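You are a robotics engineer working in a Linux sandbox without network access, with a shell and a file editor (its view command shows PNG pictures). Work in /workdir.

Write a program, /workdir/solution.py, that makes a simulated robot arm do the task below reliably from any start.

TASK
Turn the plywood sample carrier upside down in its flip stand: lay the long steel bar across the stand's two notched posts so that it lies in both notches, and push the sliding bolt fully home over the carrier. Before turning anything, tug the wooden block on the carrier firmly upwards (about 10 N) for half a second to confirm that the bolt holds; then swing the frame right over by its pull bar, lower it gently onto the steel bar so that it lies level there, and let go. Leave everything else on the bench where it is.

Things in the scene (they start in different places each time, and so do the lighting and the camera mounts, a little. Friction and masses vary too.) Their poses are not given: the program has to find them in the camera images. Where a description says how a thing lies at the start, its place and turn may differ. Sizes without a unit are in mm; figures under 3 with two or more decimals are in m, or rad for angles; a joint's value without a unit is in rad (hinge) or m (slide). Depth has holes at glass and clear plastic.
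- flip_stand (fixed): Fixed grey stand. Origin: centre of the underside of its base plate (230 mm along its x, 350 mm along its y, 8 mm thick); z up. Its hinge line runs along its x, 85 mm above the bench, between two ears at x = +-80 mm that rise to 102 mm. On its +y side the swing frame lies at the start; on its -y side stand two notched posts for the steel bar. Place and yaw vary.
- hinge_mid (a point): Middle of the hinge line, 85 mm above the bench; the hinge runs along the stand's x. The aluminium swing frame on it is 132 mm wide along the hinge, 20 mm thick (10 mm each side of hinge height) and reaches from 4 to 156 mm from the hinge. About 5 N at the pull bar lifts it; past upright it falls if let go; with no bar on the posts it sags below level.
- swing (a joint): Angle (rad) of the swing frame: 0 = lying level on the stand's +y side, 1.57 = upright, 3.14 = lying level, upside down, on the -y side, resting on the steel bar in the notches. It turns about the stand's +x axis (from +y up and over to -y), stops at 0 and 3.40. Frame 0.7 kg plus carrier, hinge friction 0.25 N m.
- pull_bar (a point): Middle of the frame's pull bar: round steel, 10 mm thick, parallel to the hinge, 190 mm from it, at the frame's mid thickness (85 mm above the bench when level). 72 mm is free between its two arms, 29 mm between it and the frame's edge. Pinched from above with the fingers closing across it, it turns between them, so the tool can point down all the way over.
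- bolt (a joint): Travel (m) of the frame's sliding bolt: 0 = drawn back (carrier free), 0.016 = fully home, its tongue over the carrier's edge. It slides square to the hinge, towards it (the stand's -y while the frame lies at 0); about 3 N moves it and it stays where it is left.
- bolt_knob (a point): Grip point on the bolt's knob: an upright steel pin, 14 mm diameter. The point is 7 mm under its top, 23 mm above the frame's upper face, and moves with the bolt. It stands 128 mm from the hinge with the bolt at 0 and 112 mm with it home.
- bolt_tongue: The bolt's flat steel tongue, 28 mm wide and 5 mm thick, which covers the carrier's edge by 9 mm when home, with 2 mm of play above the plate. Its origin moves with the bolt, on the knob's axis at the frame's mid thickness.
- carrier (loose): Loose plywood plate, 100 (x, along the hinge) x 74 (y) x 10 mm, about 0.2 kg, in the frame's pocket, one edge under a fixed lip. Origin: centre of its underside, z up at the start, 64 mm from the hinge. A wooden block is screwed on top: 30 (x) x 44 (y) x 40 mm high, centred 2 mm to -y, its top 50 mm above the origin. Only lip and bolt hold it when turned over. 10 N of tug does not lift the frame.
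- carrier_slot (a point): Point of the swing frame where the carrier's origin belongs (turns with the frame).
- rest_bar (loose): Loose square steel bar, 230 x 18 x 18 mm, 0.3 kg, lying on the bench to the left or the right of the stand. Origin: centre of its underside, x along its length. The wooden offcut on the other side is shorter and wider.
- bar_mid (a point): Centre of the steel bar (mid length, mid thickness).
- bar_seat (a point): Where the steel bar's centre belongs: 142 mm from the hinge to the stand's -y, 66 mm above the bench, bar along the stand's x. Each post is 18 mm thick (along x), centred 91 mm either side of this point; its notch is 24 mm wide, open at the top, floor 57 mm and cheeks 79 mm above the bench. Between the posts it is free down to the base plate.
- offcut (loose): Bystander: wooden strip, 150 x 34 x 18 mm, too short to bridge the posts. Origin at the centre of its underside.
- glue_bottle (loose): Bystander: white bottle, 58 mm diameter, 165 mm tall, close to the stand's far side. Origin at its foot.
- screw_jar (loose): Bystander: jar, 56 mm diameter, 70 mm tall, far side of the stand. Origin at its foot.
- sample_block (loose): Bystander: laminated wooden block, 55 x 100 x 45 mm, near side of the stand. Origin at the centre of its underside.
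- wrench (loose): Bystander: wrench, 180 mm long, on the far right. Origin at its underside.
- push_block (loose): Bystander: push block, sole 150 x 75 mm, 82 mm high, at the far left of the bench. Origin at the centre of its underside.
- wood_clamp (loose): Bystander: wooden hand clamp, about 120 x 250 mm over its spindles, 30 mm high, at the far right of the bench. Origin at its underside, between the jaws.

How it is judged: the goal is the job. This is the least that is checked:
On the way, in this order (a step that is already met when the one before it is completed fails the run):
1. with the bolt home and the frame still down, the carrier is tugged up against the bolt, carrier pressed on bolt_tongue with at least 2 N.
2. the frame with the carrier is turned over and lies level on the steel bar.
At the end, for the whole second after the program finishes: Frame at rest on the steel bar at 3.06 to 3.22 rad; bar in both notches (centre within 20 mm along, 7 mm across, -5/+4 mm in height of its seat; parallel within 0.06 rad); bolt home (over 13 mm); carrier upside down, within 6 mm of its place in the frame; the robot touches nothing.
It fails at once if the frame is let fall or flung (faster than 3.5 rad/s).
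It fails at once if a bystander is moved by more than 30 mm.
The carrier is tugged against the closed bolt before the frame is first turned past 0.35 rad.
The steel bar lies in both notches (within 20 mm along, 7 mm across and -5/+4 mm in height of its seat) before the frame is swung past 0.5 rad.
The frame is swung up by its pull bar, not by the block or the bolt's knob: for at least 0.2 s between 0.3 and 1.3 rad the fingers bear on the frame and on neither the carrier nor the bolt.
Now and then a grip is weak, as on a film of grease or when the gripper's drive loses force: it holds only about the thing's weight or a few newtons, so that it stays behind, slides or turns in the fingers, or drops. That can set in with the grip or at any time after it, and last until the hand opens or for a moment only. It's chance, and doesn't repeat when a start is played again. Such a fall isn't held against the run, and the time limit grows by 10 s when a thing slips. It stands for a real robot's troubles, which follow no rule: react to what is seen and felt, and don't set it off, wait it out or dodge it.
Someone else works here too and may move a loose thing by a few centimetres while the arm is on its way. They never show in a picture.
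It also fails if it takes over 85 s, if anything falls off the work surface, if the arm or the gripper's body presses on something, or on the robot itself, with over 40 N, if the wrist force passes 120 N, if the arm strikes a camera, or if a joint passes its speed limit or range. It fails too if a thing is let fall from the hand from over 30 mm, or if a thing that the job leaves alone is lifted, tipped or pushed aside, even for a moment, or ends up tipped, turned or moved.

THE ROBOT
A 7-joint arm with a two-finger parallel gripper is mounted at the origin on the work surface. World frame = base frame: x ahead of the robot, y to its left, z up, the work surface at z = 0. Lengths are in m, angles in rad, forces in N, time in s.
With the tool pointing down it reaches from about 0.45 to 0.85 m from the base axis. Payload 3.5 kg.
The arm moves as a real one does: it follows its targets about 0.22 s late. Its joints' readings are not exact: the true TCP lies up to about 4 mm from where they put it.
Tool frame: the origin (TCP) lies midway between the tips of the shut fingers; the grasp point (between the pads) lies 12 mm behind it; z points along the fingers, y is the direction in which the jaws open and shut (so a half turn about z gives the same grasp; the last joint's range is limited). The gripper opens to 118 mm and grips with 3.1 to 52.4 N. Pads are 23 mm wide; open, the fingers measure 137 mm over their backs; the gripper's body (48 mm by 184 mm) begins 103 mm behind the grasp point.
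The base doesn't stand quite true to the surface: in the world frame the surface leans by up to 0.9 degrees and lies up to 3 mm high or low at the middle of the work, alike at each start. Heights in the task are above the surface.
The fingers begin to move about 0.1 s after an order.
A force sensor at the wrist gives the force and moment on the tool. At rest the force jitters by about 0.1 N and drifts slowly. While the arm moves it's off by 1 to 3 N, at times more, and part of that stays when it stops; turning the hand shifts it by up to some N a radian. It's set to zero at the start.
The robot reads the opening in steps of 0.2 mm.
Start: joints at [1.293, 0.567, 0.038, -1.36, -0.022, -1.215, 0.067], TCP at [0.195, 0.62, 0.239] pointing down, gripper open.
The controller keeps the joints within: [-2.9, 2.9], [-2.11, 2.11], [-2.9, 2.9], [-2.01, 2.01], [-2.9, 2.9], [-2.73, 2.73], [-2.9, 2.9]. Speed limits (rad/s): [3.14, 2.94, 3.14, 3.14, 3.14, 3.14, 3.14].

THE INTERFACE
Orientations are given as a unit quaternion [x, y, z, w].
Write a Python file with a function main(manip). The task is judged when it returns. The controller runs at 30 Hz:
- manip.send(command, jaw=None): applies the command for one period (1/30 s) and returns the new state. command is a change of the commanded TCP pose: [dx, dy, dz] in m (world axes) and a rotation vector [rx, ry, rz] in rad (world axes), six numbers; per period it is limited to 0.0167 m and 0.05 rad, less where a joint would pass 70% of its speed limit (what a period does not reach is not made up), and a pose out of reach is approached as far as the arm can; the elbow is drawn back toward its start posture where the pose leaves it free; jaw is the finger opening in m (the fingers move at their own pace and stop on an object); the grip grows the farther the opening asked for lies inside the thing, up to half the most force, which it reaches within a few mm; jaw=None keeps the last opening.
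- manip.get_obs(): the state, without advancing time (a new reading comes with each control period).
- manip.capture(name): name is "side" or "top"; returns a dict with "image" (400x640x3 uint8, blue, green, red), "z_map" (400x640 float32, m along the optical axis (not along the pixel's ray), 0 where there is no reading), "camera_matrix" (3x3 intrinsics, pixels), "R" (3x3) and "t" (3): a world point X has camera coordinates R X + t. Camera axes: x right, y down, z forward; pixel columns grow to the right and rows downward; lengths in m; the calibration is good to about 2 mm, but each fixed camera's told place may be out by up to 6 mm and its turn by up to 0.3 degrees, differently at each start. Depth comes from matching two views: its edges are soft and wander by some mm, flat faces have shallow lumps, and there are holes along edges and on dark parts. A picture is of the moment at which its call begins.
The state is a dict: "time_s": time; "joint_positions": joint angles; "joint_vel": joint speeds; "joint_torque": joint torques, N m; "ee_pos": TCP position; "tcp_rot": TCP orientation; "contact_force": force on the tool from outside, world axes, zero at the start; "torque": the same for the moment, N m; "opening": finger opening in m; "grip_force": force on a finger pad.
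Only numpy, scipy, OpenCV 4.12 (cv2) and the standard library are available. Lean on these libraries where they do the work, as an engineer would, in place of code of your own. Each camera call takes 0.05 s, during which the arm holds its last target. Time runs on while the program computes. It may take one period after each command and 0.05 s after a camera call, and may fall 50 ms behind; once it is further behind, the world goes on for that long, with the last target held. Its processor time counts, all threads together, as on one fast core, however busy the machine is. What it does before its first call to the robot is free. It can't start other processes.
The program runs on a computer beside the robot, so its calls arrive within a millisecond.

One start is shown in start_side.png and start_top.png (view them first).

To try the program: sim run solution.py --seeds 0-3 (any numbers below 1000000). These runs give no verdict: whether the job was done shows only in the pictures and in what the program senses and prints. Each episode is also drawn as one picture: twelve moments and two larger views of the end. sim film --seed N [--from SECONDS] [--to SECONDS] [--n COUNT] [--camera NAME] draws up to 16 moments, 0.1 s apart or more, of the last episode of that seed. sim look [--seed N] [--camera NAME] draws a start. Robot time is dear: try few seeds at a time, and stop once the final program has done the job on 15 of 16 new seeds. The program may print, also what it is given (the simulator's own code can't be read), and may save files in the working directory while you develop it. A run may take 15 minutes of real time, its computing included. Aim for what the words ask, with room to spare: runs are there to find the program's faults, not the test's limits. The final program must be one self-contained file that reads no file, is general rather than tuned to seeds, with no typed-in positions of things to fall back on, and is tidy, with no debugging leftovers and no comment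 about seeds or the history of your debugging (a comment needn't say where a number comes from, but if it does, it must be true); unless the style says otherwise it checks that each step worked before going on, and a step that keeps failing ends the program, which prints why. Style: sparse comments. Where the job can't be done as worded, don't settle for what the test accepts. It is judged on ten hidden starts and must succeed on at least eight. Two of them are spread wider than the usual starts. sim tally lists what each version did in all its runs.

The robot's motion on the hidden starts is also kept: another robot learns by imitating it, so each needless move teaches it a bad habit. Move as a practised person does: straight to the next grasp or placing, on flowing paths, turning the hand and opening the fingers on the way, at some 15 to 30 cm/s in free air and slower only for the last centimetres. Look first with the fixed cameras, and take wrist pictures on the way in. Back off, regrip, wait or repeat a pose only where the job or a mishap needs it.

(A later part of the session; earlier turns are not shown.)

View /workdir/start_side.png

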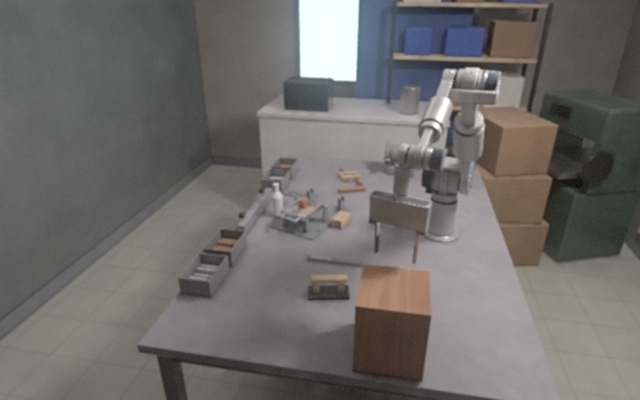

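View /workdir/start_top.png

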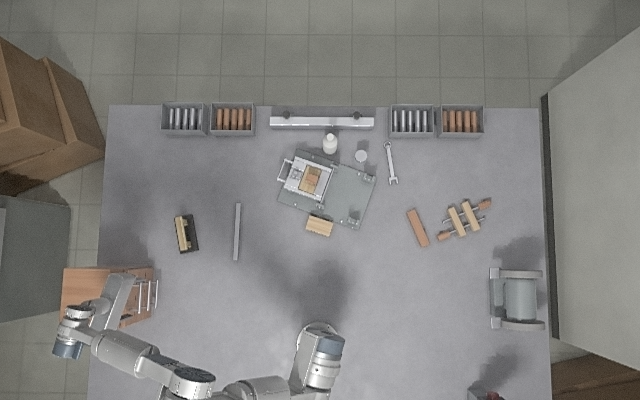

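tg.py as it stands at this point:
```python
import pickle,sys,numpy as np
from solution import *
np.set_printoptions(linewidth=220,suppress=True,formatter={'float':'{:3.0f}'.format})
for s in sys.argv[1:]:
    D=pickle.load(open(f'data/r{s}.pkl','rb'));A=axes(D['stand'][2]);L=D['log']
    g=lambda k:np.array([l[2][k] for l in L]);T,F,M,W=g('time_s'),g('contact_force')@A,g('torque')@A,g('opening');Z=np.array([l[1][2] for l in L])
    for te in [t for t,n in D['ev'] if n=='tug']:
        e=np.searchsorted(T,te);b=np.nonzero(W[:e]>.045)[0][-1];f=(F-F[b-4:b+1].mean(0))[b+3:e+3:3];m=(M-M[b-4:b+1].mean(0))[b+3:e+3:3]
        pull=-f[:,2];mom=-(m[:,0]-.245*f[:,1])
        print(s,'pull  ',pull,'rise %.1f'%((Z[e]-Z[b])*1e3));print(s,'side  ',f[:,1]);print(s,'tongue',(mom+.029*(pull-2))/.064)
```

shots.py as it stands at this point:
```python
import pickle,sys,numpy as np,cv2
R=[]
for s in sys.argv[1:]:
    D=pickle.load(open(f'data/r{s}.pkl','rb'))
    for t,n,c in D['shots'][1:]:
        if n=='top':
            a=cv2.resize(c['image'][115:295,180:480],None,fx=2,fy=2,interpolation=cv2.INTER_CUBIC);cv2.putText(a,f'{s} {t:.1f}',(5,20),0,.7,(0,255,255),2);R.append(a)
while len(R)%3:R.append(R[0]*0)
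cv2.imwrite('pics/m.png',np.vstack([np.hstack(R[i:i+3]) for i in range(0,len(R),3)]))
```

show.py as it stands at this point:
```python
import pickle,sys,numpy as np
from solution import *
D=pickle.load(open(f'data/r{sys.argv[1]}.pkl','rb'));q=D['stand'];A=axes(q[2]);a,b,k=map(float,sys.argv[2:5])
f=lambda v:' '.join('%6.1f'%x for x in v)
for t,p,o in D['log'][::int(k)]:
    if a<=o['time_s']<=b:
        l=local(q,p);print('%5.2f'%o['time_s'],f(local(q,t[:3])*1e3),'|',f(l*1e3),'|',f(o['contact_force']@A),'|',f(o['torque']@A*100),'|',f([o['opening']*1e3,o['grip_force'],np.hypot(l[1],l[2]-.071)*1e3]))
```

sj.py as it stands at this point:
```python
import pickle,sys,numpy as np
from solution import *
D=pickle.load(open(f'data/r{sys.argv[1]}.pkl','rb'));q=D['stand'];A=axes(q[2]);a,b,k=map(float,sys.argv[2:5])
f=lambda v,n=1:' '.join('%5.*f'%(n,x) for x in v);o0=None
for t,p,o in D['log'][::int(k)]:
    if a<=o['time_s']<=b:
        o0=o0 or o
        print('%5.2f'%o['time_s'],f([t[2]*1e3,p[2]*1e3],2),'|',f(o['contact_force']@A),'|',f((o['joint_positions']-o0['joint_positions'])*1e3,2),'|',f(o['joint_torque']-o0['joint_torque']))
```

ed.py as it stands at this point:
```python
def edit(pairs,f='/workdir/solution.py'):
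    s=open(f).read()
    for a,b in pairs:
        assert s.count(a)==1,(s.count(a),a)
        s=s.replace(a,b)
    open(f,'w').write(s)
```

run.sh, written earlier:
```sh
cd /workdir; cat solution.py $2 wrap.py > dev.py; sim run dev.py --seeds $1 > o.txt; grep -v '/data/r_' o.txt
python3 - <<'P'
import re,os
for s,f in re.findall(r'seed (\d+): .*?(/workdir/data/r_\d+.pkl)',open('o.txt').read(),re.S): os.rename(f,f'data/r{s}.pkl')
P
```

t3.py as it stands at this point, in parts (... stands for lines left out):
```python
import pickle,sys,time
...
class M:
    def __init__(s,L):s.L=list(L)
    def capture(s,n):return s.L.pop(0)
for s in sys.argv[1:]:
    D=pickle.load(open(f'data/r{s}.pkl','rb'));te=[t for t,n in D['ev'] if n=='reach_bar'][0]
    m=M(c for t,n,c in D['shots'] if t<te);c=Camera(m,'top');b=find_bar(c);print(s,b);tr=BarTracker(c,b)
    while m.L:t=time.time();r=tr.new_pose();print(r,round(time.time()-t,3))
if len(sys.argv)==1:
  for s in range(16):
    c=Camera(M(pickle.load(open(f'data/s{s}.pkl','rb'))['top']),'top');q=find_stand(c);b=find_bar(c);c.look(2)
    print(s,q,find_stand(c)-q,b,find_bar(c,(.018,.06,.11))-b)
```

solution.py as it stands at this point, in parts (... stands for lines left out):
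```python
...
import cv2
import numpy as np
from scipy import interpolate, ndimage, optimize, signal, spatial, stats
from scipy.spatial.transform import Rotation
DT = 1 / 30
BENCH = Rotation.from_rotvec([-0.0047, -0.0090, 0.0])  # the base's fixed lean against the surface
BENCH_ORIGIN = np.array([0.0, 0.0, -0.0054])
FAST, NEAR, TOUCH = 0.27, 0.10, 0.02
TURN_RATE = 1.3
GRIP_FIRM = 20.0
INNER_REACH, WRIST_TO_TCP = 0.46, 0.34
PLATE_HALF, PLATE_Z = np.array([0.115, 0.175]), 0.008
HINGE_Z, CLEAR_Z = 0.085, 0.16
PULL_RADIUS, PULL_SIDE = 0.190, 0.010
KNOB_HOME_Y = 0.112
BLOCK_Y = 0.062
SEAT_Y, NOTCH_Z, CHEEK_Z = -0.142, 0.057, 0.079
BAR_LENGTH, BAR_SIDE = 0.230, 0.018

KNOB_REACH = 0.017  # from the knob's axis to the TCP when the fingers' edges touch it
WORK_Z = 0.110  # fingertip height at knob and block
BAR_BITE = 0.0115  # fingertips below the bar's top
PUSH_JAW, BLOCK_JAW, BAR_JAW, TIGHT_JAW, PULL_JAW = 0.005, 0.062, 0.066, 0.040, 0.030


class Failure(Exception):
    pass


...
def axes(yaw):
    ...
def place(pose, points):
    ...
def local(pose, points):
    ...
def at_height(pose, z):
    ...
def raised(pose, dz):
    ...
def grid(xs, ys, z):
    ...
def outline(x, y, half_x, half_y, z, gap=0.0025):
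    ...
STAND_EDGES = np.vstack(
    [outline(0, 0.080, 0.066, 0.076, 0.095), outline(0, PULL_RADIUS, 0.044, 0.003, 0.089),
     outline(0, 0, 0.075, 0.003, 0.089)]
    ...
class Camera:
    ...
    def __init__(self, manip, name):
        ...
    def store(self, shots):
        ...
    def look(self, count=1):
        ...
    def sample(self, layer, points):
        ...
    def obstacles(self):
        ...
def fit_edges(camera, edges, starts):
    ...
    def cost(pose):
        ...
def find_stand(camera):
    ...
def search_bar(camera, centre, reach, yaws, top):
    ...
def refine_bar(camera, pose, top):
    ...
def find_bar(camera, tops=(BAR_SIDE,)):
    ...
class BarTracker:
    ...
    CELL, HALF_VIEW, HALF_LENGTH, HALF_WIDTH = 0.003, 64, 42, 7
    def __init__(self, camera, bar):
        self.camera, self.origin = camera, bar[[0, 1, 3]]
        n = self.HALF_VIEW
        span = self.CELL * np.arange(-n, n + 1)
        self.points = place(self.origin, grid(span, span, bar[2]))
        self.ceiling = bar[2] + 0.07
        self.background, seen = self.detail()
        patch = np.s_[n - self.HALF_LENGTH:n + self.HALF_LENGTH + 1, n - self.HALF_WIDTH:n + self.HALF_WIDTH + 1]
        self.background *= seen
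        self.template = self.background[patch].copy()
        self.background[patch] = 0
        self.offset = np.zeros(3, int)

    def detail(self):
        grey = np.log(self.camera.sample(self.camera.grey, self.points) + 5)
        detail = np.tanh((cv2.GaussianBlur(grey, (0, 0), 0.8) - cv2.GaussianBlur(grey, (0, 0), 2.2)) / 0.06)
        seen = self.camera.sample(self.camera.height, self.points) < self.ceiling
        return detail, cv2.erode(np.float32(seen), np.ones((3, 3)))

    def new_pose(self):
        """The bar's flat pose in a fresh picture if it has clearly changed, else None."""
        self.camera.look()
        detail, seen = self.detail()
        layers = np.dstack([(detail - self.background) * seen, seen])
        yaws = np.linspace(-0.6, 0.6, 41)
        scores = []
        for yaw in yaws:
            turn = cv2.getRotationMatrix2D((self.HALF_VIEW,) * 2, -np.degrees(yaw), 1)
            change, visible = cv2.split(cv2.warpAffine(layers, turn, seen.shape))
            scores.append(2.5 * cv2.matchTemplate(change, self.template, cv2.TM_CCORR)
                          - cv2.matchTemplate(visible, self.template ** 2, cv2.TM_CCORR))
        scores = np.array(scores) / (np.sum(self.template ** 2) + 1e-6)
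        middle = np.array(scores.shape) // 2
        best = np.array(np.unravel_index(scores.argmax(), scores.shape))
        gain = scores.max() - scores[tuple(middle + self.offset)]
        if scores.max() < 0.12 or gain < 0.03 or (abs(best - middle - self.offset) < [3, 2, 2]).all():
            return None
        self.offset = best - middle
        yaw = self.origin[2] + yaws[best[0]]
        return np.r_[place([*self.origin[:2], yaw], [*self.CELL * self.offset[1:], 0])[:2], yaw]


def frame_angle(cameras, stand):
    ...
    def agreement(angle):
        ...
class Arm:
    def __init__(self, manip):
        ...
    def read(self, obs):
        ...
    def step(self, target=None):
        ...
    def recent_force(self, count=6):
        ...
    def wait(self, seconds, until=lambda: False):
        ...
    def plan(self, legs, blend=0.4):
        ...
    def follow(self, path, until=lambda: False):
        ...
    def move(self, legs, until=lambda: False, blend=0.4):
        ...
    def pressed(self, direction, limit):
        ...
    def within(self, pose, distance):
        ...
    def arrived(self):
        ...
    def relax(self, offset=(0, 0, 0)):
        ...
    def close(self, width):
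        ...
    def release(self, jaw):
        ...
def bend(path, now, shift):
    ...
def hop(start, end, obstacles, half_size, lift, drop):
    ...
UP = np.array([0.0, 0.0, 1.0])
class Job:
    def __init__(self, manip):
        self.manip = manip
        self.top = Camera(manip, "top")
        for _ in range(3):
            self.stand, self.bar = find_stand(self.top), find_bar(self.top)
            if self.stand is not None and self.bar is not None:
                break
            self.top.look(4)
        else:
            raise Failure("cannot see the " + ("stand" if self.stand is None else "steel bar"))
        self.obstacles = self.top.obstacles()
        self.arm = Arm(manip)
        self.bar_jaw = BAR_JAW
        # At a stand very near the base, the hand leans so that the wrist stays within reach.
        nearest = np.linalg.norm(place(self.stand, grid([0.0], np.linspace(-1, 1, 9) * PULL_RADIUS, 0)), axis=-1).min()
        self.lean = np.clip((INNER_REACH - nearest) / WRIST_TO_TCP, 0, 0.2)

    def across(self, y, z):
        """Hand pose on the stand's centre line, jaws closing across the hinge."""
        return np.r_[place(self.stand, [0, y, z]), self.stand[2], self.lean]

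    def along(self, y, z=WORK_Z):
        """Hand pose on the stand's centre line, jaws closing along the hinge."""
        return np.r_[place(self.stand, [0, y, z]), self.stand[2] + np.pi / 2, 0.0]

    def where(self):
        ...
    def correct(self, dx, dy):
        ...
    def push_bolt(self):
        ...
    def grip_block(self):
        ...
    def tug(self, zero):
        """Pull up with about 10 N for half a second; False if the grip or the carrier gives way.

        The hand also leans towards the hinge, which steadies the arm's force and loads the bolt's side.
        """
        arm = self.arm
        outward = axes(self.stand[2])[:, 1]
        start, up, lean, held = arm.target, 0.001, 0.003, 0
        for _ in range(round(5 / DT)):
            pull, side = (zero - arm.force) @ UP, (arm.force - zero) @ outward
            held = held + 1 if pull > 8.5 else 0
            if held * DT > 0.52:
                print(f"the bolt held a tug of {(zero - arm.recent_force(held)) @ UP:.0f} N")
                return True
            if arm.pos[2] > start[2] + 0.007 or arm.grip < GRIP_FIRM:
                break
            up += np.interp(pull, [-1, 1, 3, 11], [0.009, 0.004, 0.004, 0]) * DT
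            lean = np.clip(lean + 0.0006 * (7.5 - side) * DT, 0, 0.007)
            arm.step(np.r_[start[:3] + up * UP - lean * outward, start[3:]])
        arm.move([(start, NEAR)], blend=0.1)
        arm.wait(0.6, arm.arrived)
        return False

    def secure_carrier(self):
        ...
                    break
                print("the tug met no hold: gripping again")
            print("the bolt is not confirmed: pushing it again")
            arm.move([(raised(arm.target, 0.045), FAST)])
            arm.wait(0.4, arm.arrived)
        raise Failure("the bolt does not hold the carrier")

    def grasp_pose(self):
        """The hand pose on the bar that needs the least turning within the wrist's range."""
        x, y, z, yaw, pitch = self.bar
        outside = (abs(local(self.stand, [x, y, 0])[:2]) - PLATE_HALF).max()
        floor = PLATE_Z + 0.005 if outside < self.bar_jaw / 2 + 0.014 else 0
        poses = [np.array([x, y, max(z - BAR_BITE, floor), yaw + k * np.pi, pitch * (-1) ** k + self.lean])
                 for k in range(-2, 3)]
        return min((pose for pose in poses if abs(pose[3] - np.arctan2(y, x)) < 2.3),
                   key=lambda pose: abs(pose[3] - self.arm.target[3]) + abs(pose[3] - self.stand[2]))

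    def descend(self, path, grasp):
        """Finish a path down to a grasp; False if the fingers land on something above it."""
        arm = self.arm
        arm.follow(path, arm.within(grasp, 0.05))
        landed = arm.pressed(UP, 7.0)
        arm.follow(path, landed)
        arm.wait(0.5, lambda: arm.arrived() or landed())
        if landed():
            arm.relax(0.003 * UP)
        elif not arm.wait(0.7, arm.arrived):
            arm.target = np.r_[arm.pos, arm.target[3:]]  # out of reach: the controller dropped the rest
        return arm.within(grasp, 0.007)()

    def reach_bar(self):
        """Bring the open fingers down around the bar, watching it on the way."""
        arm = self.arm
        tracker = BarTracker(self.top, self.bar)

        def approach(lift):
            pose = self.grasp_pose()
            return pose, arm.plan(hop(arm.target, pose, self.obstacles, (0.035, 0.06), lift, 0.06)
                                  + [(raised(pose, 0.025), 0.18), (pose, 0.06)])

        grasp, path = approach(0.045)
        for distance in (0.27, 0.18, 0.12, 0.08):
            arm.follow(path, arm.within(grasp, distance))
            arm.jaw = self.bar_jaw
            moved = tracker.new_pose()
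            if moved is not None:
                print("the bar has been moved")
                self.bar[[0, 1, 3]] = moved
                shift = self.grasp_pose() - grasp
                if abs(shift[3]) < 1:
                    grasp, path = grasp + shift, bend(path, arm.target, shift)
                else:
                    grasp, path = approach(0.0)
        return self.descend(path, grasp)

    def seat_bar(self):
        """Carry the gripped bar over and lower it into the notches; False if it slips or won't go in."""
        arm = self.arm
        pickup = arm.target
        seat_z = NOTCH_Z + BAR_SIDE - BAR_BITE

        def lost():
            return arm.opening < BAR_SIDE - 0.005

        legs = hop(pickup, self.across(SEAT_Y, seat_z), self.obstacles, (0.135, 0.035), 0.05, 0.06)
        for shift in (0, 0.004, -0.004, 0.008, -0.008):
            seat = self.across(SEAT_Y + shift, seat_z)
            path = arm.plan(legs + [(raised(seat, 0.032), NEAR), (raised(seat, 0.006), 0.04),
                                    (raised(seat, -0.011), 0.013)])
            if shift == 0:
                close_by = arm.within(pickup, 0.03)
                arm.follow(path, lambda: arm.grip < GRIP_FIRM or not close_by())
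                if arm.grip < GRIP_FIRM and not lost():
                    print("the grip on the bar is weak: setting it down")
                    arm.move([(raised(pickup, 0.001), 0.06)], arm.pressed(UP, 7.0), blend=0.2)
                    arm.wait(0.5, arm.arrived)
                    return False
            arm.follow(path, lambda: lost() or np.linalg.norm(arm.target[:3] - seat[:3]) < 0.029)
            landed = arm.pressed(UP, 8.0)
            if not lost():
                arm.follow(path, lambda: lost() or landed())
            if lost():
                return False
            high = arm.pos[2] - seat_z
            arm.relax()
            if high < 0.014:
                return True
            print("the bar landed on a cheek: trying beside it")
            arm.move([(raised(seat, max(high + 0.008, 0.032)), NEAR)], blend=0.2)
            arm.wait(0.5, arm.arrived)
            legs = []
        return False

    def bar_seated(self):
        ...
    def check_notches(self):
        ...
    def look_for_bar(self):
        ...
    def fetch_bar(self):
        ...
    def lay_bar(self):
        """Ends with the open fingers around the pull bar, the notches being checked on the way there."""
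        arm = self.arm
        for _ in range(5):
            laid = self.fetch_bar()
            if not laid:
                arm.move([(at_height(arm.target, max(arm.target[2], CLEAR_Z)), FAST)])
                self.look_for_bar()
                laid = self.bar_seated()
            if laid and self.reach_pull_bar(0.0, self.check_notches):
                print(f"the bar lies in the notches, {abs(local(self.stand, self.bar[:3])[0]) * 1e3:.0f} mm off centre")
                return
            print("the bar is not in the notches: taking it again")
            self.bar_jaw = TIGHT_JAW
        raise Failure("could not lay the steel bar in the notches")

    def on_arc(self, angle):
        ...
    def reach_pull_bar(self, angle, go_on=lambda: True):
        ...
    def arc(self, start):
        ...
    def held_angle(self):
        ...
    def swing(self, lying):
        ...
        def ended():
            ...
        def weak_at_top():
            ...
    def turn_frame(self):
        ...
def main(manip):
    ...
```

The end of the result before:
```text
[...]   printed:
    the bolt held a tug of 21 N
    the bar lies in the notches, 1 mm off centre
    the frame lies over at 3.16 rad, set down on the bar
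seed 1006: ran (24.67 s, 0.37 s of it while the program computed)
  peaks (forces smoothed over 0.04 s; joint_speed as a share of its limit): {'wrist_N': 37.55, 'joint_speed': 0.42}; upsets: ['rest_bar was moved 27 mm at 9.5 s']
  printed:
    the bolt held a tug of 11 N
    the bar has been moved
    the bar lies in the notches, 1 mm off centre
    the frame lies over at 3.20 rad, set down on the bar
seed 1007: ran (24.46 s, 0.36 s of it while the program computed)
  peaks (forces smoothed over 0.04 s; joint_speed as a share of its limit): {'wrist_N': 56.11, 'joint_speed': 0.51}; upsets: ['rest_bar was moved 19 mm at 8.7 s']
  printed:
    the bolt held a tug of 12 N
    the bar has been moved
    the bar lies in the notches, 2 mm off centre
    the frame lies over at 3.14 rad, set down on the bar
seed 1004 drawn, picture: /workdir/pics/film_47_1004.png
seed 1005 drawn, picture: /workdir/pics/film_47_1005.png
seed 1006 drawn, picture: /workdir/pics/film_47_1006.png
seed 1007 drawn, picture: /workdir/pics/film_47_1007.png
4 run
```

```bash
cd /workdir; bash run.sh 1003,1005; python3 tg.py 1003 1005; python3 t3.py 1003; python3 shots.py 1003; python3 - <<'E'
import pickle,numpy as np
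for s in (1003,1005,11):
    L=pickle.load(open(f'data/r{s}.pkl','rb'))['log'];V=abs(np.array([l[2]['joint_vel'] for l in L]));print(V.max(0).round(2),[round(L[i][2]['time_s'],1) for i in V.argmax(0)])
E
```

View /workdir/pics/m.png

```text
seed 1003: ran (31.18 s, 1.38 s of it while the program computed)
  peaks (forces smoothed over 0.04 s; joint_speed as a share of its limit): {'wrist_N': 62.62, 'joint_speed': 0.51}; upsets: ['rest_bar was moved 34 mm at 1.3 s']
  printed:
    stand [0.6042 0.0976 0.1115] bar [ 0.4228  0.4834  0.018  -0.4553 -0.    ]
    4.95 correct [ 0.     -6.5801] [  0.1 129.  110. ]
    5.15 push_bolt True [  0.3 127.2 110.2]
    6.45 correct [0.1952 0.    ] [ -0.   62.3 110. ]
    6.68 tug False [  0.1  61.4 110.3]
    the tug met no hold: gripping again
    7.68 correct [-0.2843  0.    ] [  0.   61.7 110.6]
    the bolt held a tug of 11 N
    9.45 tug True [ -0.8  61.6 112.6]
    10.93 new_pose [ 0.4085  0.5075 -0.4553] [-49.5 195.2 146.7]
    the bar has been moved
    12.65 reach_bar False [-147.7  436.9   13.4]
      bar in stand [-149.1493  434.9352    0.    ] -0.566
    14.78 look_for_bar None [-148.7  436.2  156.5]
    the bar is not in the notches: taking it again
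    16.38 reach_bar True [-148.7  435.2   13.3]
    20.65 seat_bar True [   0.3 -143.1   70.4]
      bar in stand [  -1.3402 -144.0341    0.    ] -0.006
    22.47 check_notches True [  0.7 135.3 159.7]
    the bar lies in the notches, 1 mm off centre
    23.77 correct [0.     0.0109] [  0.2 190.   66.4]
    28.67 swing True [  -0.  -189.3   63.7]
    29.82 frame_angle 3.14 
    the frame lies over at 3.14 rad, set down on the bar
    qmin [-0.09  0.48 -0.37 -1.72 -0.04 -1.22 -1.38] qmax [ 1.29  0.9   0.04 -1.36  0.34 -0.77  1.34]
    tug [-3. -1. -0.  1.  0.]
    tug [-1.  0.  0.  0.  2.  2.  3.  3.  3.  3.  3.  3.  6.  8.  9. 10. 11. 11. 10. 10.]
    ['push_bolt 11', 'tug 3', 'tug 14', 'reach_bar 72', 'reach_bar 53', 'seat_bar 37', 'swing 23']
seed 1005: ran (25.95 s, 0.45 s of it while the program computed)
  peaks (forces smoothed over 0.04 s; joint_speed as a share of its limit): {'wrist_N': 34.35, 'joint_speed': 0.45}
  printed:
    stand [ 0.4671 -0.0499  0.0983] bar [ 0.4752  0.2454  0.018  -0.0875 -0.    ]
    4.58 correct [0.     1.6861] [  0.4 128.9 110.2]
    4.78 push_bolt True [  0.1 127.6 110. ]
    6.12 correct [0.0554 0.    ] [ -0.   62.  110.1]
    the bolt held a tug of 24 N
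    8.02 tug True [ -1.   58.9 115.6]
    10.98 reach_bar True [ 37.5 294.1   9.7]
    15.42 seat_bar True [   0.2 -141.8   61.4]
      bar in stand [   1.3663 -142.9752    0.    ] 0.001
    17.27 check_notches True [  1.5 135.7 156.6]
    the bar lies in the notches, 1 mm off centre
    18.53 correct [0.     0.4497] [  0.3 190.   66.6]
    23.43 swing True [  -0.6 -189.9   64.5]
    24.58 frame_angle 3.22 
    the frame lies over at 3.22 rad, set down on the bar
    qmin [-0.24  0.33 -0.53 -1.99 -0.03 -1.22 -1.72] qmax [ 1.29  0.82  0.04 -1.36  0.52 -0.63  0.25]
    tug [ 1.  1.  2.  4.  5.  5.  4.  4.  4.  4.  4.  3.  3.  3.  3. 18. 24. 24. 24. 24. 24.]
    ['push_bolt 15', 'tug 25', 'reach_bar 4', 'seat_bar 26', 'swing 36']
seed 1003 drawn, picture: /workdir/pics/film_49_1003.png
seed 1005 drawn, picture: /workdir/pics/film_49_1005.png
2 run
1003 pull   [ -0  -2  -1  -0   1] rise 0.3
1003 side   [  0   1   1   1   0]
1003 tongue [ -0  -1  -0  -0  -1]
1003 pull   [ -0  -1   0   1   0   2   2   3   3   3   4   3   3   6   8   9  10  11  11  11  11] rise 2.1
1003 side   [ -0  -1  -0  -0   1  -0   2   7   9   8   8   8   8   8   8   8   8   8   8   8   7]
1003 tongue [ -1  -2  -2  -1   1  -0   0   1   1   0   1   1  -1   3   5   7   7   7   8   8   7]
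1005 pull   [  0   1   1   2   3   5   5   4   4   4   4   3   3   3   3   3  18  23  24  24  24  24] rise 6.0
1005 side   [  0   0   0   1   6  10  12  11  10   9   9   8   7   7   6   5   2   0   1   0   0   0]
1005 tongue [ -0   1   1   2   1   1   2   1   1   1   1   1   1   1   2   2   6   4   4   4   4   4]
1003 [ 0.4228  0.4834  0.018  -0.4553 -0.    ]
    0.96 1.9 [ 0 -9  7] [ 0.4078  0.5141 -0.4553] 0.024
    0.2 0.02 [  0 -19   7] None 0.023
    0.52 0.0 [ 0 -9  7] None 0.023
    0.91 0.0 [ 0 -9  7] None 0.024
[0.58 0.33 0.28 0.3  0.23 0.46 1.6 ] [11.3, 13.2, 10.6, 1.1, 11.4, 13.3, 11.4]
[0.65 0.37 0.27 0.53 0.36 0.41 1.41] [13.5, 9.9, 9.3, 1.1, 9.9, 19.3, 9.2]
[0.63 0.31 0.33 0.39 0.26 0.35 1.56] [12.8, 12.3, 12.7, 1.1, 12.7, 20.9, 13.1]
```

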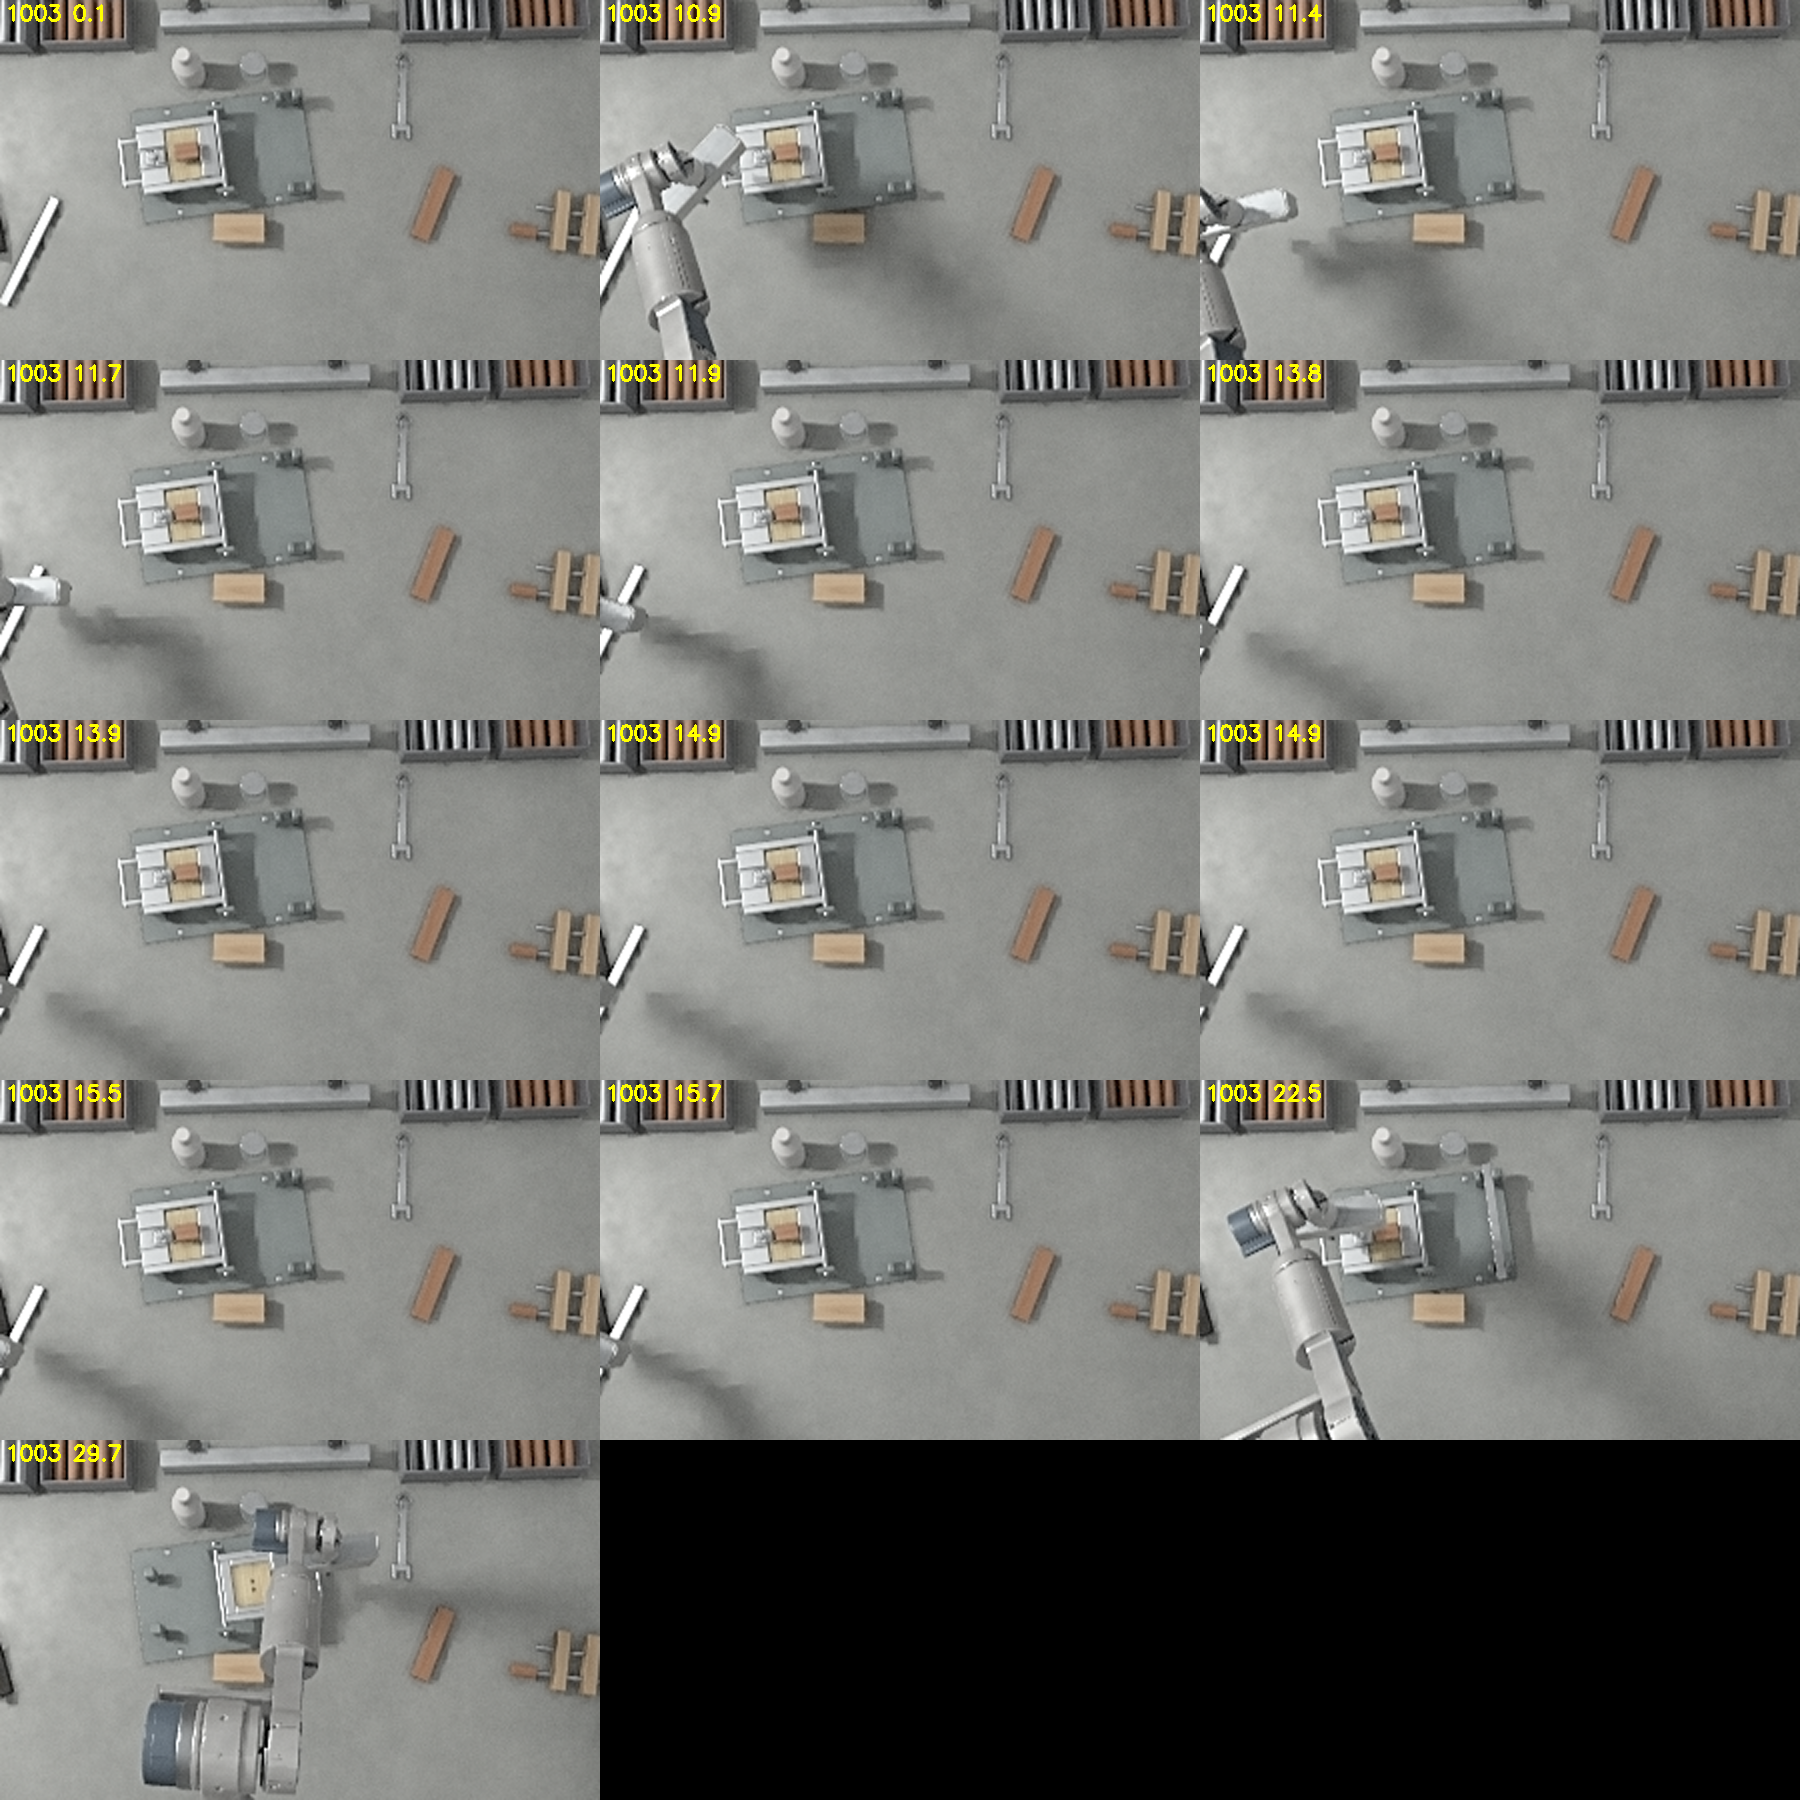

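```bash
cd /workdir; python3 show.py 1005 6.1 8.3 2; python3 sj.py 1005 6.1 8.1 4; cat > t5.py <<'E'
import pickle
from solution import *
class M:
    def __init__(s,L):s.L=list(L)
    def capture(s,n):return s.L.pop(0)
S=[x[2] for x in pickle.load(open('data/r1003.pkl','rb'))['shots'] if x[1]=='top']
c=Camera(M(S),'top');g=place([.4078,.5141,-.4553],grid(np.arange(.2,-.15,-.0007),np.arange(.17,-.08,-.0007),.015));R=[]
for sh in (S[:2],S[6:8],S[-2:]):
    c.store(sh);im=np.clip(c.sample(c.image,g),0,255).astype(np.uint8);h=cv2.applyColorMap(np.clip((np.nan_to_num(c.sample(c.height,g),nan=-1)+.01)/.06*255,0,255).astype(np.uint8),cv2.COLORMAP_TURBO)
    for a in(im,h):cv2.rectangle(a,(243-61,286-16),(243+61,286+16),(0,0,255))
    R.append(np.vstack([im,h]))
cv2.imwrite('pics/m.png',np.hstack(R))
E
python3 t5.py
```

View /workdir/pics/m.png

```text
 6.12   -0.1   61.6  110.0 |   -0.0   61.5  110.1 |   -0.7   -0.3   -1.5 |    5.2   -0.1    0.2 |   29.9   26.2   72.9
 6.18   -0.0   58.4  111.2 |   -0.0   61.4  110.1 |   -0.6   -0.2   -1.6 |    5.6   -0.5    0.3 |   29.9   26.2   72.8
 6.25   -0.0   58.1  111.5 |   -0.2   61.3  110.1 |   -0.9   -0.2   -2.4 |    5.9    2.9    1.0 |   29.9   26.2   72.7
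 6.32   -0.0   57.9  111.7 |   -0.2   60.7  110.3 |   -0.5    3.3   -2.9 |   92.4   -0.4   -3.1 |   29.9   26.2   72.3
 6.38   -0.0   57.8  112.0 |   -0.2   60.5  110.4 |    0.0    7.4   -4.2 |  200.6  -14.6   -4.2 |   29.9   26.2   72.2
 6.45   -0.0   57.9  112.2 |   -0.2   60.5  110.5 |    0.4    9.7   -4.6 |  257.8  -23.3   -3.7 |   29.9   26.2   72.2
 6.52   -0.0   58.0  112.4 |   -0.2   60.4  110.6 |    0.6   10.7   -4.5 |  280.7  -26.1   -4.0 |   29.9   26.2   72.2
 6.58   -0.0   58.2  112.6 |   -0.3   60.4  110.7 |    0.4   10.8   -4.6 |  277.1  -26.1   -5.2 |   29.9   26.2   72.3
 6.65   -0.0   58.3  112.9 |   -0.3   60.4  110.8 |    0.8   10.0   -4.3 |  264.5  -27.3   -4.5 |   29.9   26.2   72.3
 6.72   -0.0   58.5  113.1 |   -0.3   60.4  110.8 |    0.4    9.3   -4.4 |  253.2  -27.8   -4.5 |   29.9   26.2   72.4
 6.78   -0.0   58.6  113.3 |   -0.3   60.4  110.9 |    0.5    9.1   -4.2 |  241.3  -27.8   -3.6 |   29.9   26.2   72.4
 6.85   -0.0   58.7  113.6 |   -0.4   60.5  110.9 |    0.6    8.6   -4.1 |  230.6  -29.0   -3.7 |   29.9   26.2   72.5
 6.92    0.0   58.8  113.8 |   -0.4   60.5  111.0 |    0.6    8.1   -4.0 |  220.4  -29.0   -3.8 |   29.9   26.2   72.5
 6.98    0.0   58.9  114.0 |   -0.4   60.5  111.1 |    0.6    7.5   -3.9 |  207.5  -29.1   -3.3 |   29.9   26.2   72.6
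 7.05   -0.0   58.9  114.3 |   -0.5   60.5  111.1 |    0.7    7.3   -3.6 |  197.5  -29.8   -4.3 |   29.9   26.2   72.6
 7.12   -0.0   58.9  114.5 |   -0.5   60.5  111.2 |    0.6    6.8   -3.5 |  185.5  -29.5   -3.6 |   29.9   26.2   72.6
 7.18   -0.0   59.0  114.8 |   -0.5   60.5  111.2 |    0.4    6.4   -3.3 |  175.0  -27.8   -3.5 |   29.9   26.2   72.7
 7.25    0.0   58.9  115.1 |   -0.6   60.5  111.3 |    0.6    5.9   -3.1 |  161.7  -28.3   -3.1 |   29.9   26.2   72.7
 7.32   -0.0   58.9  115.3 |   -0.6   60.6  111.3 |    0.8    5.4   -3.0 |  148.7  -25.9   -3.2 |   29.9   26.2   72.8
 7.38   -0.0   58.9  115.6 |   -0.7   60.6  111.4 |    0.5    4.7   -3.0 |  132.1  -24.8   -2.9 |   29.9   26.2   72.8
 7.45   -0.0   58.8  115.9 |   -0.8   60.6  111.7 |   -0.0    3.9   -2.8 |  106.4  -12.8   -2.8 |   29.9   26.2   73.0
 7.52   -0.0   58.7  116.1 |   -0.9   60.7  112.1 |   -0.1    3.3  -15.1 |   81.1  -34.0   -2.3 |   29.9   26.2   73.2
 7.58   -0.0   58.5  116.1 |   -1.0   60.5  112.5 |   -1.0    1.5  -19.5 |   80.8  -36.0   -4.0 |   29.9   26.2   73.4
 7.65    0.0   58.3  116.1 |   -1.0   60.2  113.2 |   -0.8   -0.7  -23.6 |   42.2  -18.0  -15.6 |   29.9   26.2   73.5
 7.72   -0.0   58.0  116.1 |   -1.1   59.7  113.9 |   -0.6   -0.1  -23.4 |   49.4   -4.6  -17.2 |   29.9   26.2   73.5
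 7.78   -0.0   57.8  116.1 |   -1.0   59.3  114.5 |   -0.6   -0.3  -23.1 |   50.9    2.8  -15.9 |   29.9   26.2   73.5
 7.85   -0.0   57.5  116.1 |   -1.1   58.9  115.0 |   -1.0   -0.6  -23.9 |   46.1   15.7  -17.7 |   29.9   26.2   73.5
 7.92   -0.0   57.2  116.1 |   -1.0   58.7  115.3 |   -1.3   -0.8  -24.0 |   43.9   25.0  -15.2 |   29.9   26.2   73.6
 7.98   -0.0   56.9  116.1 |   -1.0   58.5  115.6 |   -1.4   -0.7  -24.2 |   44.3   25.1  -16.8 |   29.9   26.2   73.6
 8.05   -0.0   56.8  116.1 |   -1.0   58.4  115.7 |   -2.1   -0.4  -24.2 |   49.4   37.0  -19.6 |   29.9   26.2   73.6
 8.12   -0.0   56.8  116.1 |   -1.0   58.4  115.7 |   -2.6   -0.4  -23.7 |   47.6   44.8  -22.8 |   29.9   26.2   73.6
 8.18   -0.0   56.8  116.1 |    1.1   57.2  117.2 |   -0.6   -1.1    0.2 |    3.5   -0.4   -0.3 |   37.8    0.0   73.5
 8.25   -0.0   56.8  116.2 |    2.2   56.6  118.1 |   -0.6   -0.6   -0.0 |    3.5   -3.1    0.3 |   51.3    0.0   73.7
 6.12 110.00 110.06 |  -0.7  -0.3  -1.5 |  0.00  0.00  0.00  0.00  0.00  0.00  0.00 |   0.0   0.0   0.0   0.0   0.0   0.0   0.0
 6.25 111.46 110.08 |  -0.9  -0.2  -2.4 | -0.56  0.00  0.02  0.11 -0.01 -0.79 -0.80 |  -2.4  -2.8   0.4   0.7  -0.0   0.1   0.0
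 6.38 111.99 110.41 |   0.0   7.4  -4.2 | -4.10  0.03  0.27  1.92  2.35 -4.07 -4.10 |  -3.0 -10.2   0.1  -0.1  -1.9   0.3  -0.0
 6.52 112.43 110.64 |   0.6  10.7  -4.5 | -5.34 -0.00  0.39  2.99  3.70 -6.00 -5.96 |  -5.1 -14.4  -0.4  -0.2  -2.7   0.3  -0.0
 6.65 112.87 110.78 |   0.8  10.0  -4.3 | -5.40  0.00  0.33  3.55  3.70 -7.28 -6.31 |  -4.3 -18.0  -0.8  -0.3  -2.9   0.3  -0.0
 6.78 113.33 110.89 |   0.5   9.1  -4.2 | -5.41  0.01  0.32  4.00  3.65 -8.26 -6.32 |  -2.2 -21.5  -1.2  -0.3  -3.1   0.2   0.1
 6.92 113.80 111.01 |   0.6   8.1  -4.0 | -5.43  0.02  0.32  4.49  3.66 -9.24 -6.29 |  -0.4 -24.9  -1.6  -0.4  -3.2   0.2   0.4
 7.05 114.29 111.09 |   0.7   7.3  -3.6 | -5.44  0.04  0.29  4.87  3.61 -10.24 -6.30 |   1.1 -28.5  -2.0  -0.5  -3.4   0.1   0.6
 7.18 114.80 111.23 |   0.4   6.4  -3.3 | -5.44  0.01  0.21  5.35  3.56 -11.32 -6.30 |   2.2 -32.2  -2.4  -0.5  -3.6   0.0   0.8
 7.32 115.33 111.33 |   0.8   5.4  -3.0 | -5.45  0.04  0.18  5.76  3.53 -12.47 -6.35 |   3.0 -36.0  -2.9  -0.5  -3.8   0.0   0.9
 7.45 115.87 111.65 |  -0.0   3.9  -2.8 | -5.48 -0.50  0.12  6.08  3.49 -13.96 -5.72 |   3.5 -35.2  -3.4  -0.1  -4.1   0.1   0.8
 7.58 116.10 112.52 |  -1.0   1.5 -19.5 | -5.51 -2.49  0.17  5.90  2.41 -15.01 -4.35 |   5.3 -43.0  -5.6   0.9  -5.3  -0.1   0.8
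 7.72 116.10 113.86 |  -0.6  -0.1 -23.4 | -5.57 -5.24 -0.28  5.85 -0.69 -16.52 -3.51 |   5.8 -43.8  -6.2   2.2  -5.2   0.2   0.7
 7.85 116.10 115.02 |  -1.0  -0.6 -23.9 | -5.52 -7.52 -1.55  5.83 -1.93 -17.30 -3.52 |   4.4 -42.7  -5.7   3.5  -5.2   0.4   0.5
 7.98 116.10 115.56 |  -1.4  -0.7 -24.2 | -5.53 -8.60 -1.99  5.83 -2.74 -17.63 -3.50 |   1.6 -43.4  -5.7   4.8  -5.2   0.5   0.1
```

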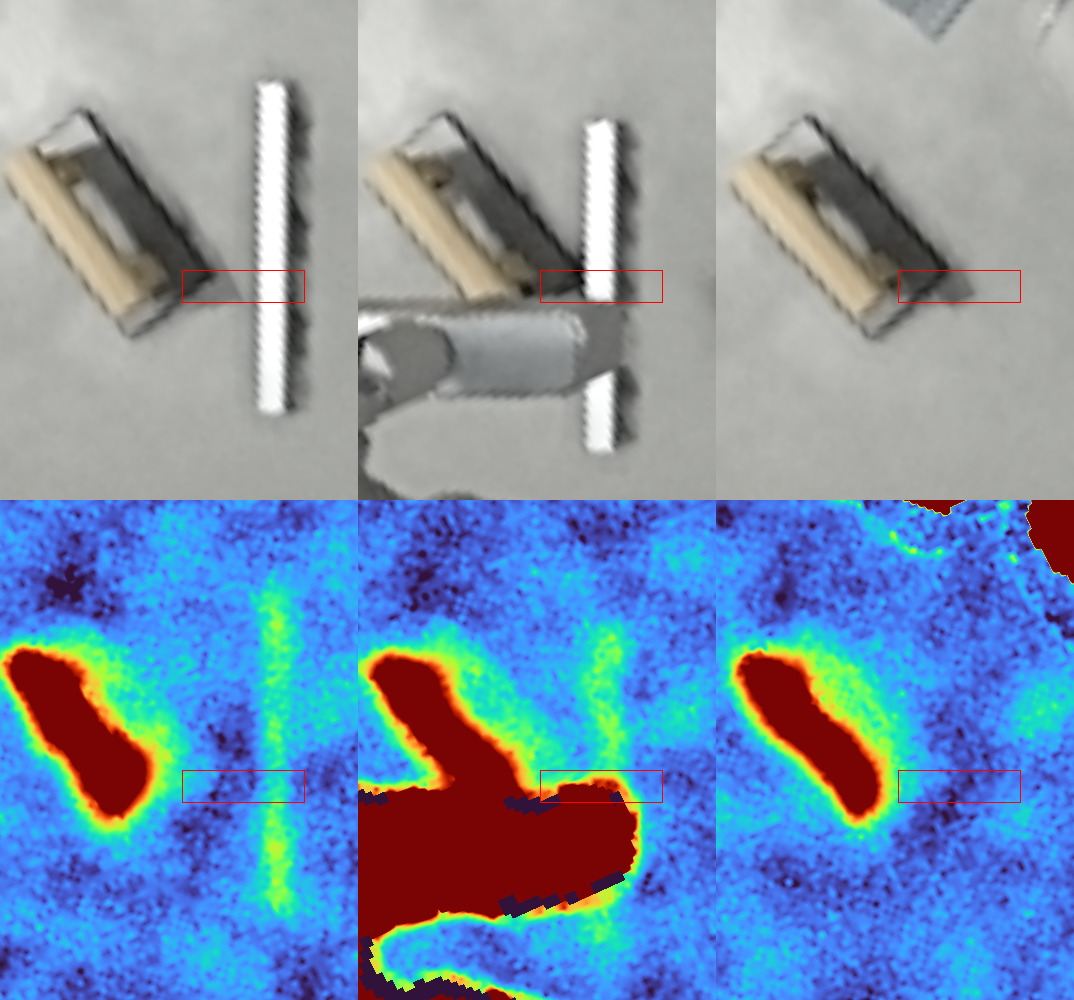

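```bash
cd /workdir; python3 - <<'E'
from ed import edit
s=open('solution.py').read()
def between(a,b): i=s.index(a); return s[i:s.index(b,i)]
edit([
("        self.offset = np.zeros(3, int)\n",'''        self.offset = np.zeros(3, int)
        # Low neighbours hardly show in depth, so clutter is whatever differs in colour from the bench.
        colour = np.uint8(camera.sample(camera.image, self.points))
        unlike = abs(np.log((colour + 5.0) / (cv2.medianBlur(colour, 61) + 5.0))).max(2)
        self.clutter = np.clip((unlike - 0.12) / 0.12, 0, 1) * seen
        own = self.clutter[patch[0], n - 11:n + 12]
        own[:, ndimage.binary_dilation(np.median(own, 0) > 0.1) | (abs(np.arange(-11, 12)) <= 5)] = 0

    def free_grip(self, pose):
        """Offset along the bar and jaw opening that keep the fingers clear of its neighbours."""
        def cost(offset, jaw):
            half = jaw / 2 + 0.015
            swept = grid(offset + np.linspace(-0.018, 0.018, 13), np.arange(-half, half + 1e-4, self.CELL), 0.0)
            cells = local(self.origin, place(pose, swept))[..., :2] / self.CELL + self.HALF_VIEW
            clutter = ndimage.map_coordinates(self.clutter, cells.T, order=1).sum()
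            return clutter + 200 * abs(offset) + 100 * (BAR_JAW - jaw)

        return min(((offset, jaw) for offset in np.linspace(-0.048, 0.048, 9) for jaw in (BAR_JAW, TIGHT_JAW)),
                   key=lambda grip: cost(*grip))
'''),
("gain < 0.03","gain < 0.06"),
("0.066, 0.040, 0.030","0.066, 0.042, 0.030"),
("        self.bar_jaw = BAR_JAW\n","        self.held_at = 0.0\n"),
("            self.bar_jaw = TIGHT_JAW\n",""),
(between("    def grasp_pose(","    def descend("),'''    def plan_grasp(self, tracker):
        """Hand pose and jaw opening for the bar, with the least turning that the wrist's range allows."""
        _, _, _, yaw, pitch = self.bar
        offset, jaw = tracker.free_grip(self.bar[[0, 1, 3]])
        x, y, z = self.bar[:3] + Rotation.from_euler("yz", [pitch, yaw]).apply([offset, 0, 0])
        outside = (abs(local(self.stand, [x, y, 0])[:2]) - PLATE_HALF).max()
        z = max(z - BAR_BITE, PLATE_Z + 0.005 if outside < jaw / 2 + 0.014 else 0)
        turns = [(yaw + k * np.pi, (-1) ** k) for k in range(-2, 3) if abs(yaw + k * np.pi - np.arctan2(y, x)) < 2.3]
        yaw, sense = min(turns, key=lambda turn: abs(turn[0] - self.arm.target[3]) + abs(turn[0] - self.stand[2]))
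        self.held_at = sense * offset
        return np.array([x, y, z, yaw, sense * pitch + self.lean]), jaw

'''),
('''            arm.relax(0.003 * UP)
        elif not arm''','''            low_enough = arm.pos[2] < grasp[2] + 0.003
            arm.relax(0.003 * UP)
            return low_enough
        if not arm'''),
(between("        def approach(lift):","        return self.descend(path, grasp)"),'''        def approach(pose, lift):
            return arm.plan(hop(arm.target, pose, self.obstacles, (0.035, 0.06), lift, 0.06)
                            + [(raised(pose, 0.025), 0.18), (pose, 0.06)])

        grasp, jaw = self.plan_grasp(tracker)
        path = approach(grasp, 0.045)
        for distance in (0.27, 0.18, 0.12, 0.08):
            arm.follow(path, arm.within(grasp, distance))
            moved = tracker.new_pose()
            if moved is not None:
                print("the bar has been moved")
                self.bar[[0, 1, 3]], before = moved, grasp
                grasp, jaw = self.plan_grasp(tracker)
                same_sense = abs(grasp[3] - before[3]) < 1
                path = bend(path, arm.target, grasp - before) if same_sense else approach(grasp, 0.0)
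            arm.jaw = jaw
'''),
('''    def across(self, y, z):
        """Hand pose on the stand's centre line, jaws closing across the hinge."""
        return np.r_[place(self.stand, [0, y, z])''','''    def across(self, y, z, x=0.0):
        """Hand pose at a point of the stand, jaws closing across the hinge."""
        return np.r_[place(self.stand, [x, y, z])'''),
("self.across(SEAT_Y, seat_z)","self.across(SEAT_Y, seat_z, self.held_at)"),
("(0.135, 0.035), 0.05, 0.06)","\n                   (0.135 + abs(self.held_at), 0.035), 0.05, 0.06)"),
("self.obstacles, \n","self.obstacles,\n"),
("SEAT_Y + shift, seat_z)","SEAT_Y + shift, seat_z, self.held_at)"),
("0.001, 0.003, 0","0.001, 0.0018, 0"),
("            lean = np.clip(lean + 0.0006 * (7.5 - side) * DT, 0, 0.007)\n",'''            if pull > 16:
                up = min(up, arm.pos[2] - start[2] + 0.0005)
            lean = min(lean + 0.001 * max(8 - side, 0) * DT, 0.007)
'''),
])
E
cat > t6.py <<'E'
import pickle,time
from solution import *
cv2.setNumThreads(1)
class M:
    def __init__(s,L):s.L=list(L)
    def capture(s,n):return s.L.pop(0)
R=[]
for s in list(range(16))+[1003,1005]:
    S=pickle.load(open(f'data/s{s}.pkl','rb'))['top'] if s<16 else [x[2] for x in pickle.load(open(f'data/r{s}.pkl','rb'))['shots']]
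    c=Camera(M(S),'top');b=find_bar(c);t=time.time();tr=BarTracker(c,b);p=np.array([.4078,.5141,-.4553]) if s==1003 else b[[0,1,3]];o,j=tr.free_grip(p);print(s,round(o,3),j,round(time.time()-t,3))
    im=np.uint8(c.sample(c.image,tr.points));im[...,2]=np.maximum(im[...,2],tr.clutter*255);im=cv2.resize(im,None,fx=2,fy=2)
    q=local(tr.origin,place(p,[[o+a*.0115,d*(j/2+.0095),0] for a,d in((1,1),(1,-1),(-1,-1),(-1,1))]))[:,1::-1]/.003*2+129
    cv2.polylines(im,[np.int32(q)],True,(0,255,0));R.append(im)
cv2.imwrite('pics/m.png',np.vstack([np.hstack(R[i:i+6]) for i in(0,6,12)]))
E
python3 t6.py
```

View /workdir/pics/m.png

```text
0 0.0 0.066 0.006
1 0.0 0.066 0.006
2 0.0 0.066 0.006
3 0.0 0.066 0.005
4 0.0 0.066 0.005
5 0.0 0.066 0.005
6 0.0 0.066 0.006
7 0.0 0.066 0.005
8 0.0 0.066 0.005
9 0.0 0.066 0.006
10 0.0 0.066 0.005
11 0.0 0.066 0.006
12 0.0 0.066 0.005
13 0.0 0.066 0.006
14 0.0 0.066 0.006
15 0.0 0.066 0.006
1003 -0.048 0.066 0.006
1005 0.0 0.066 0.006
```

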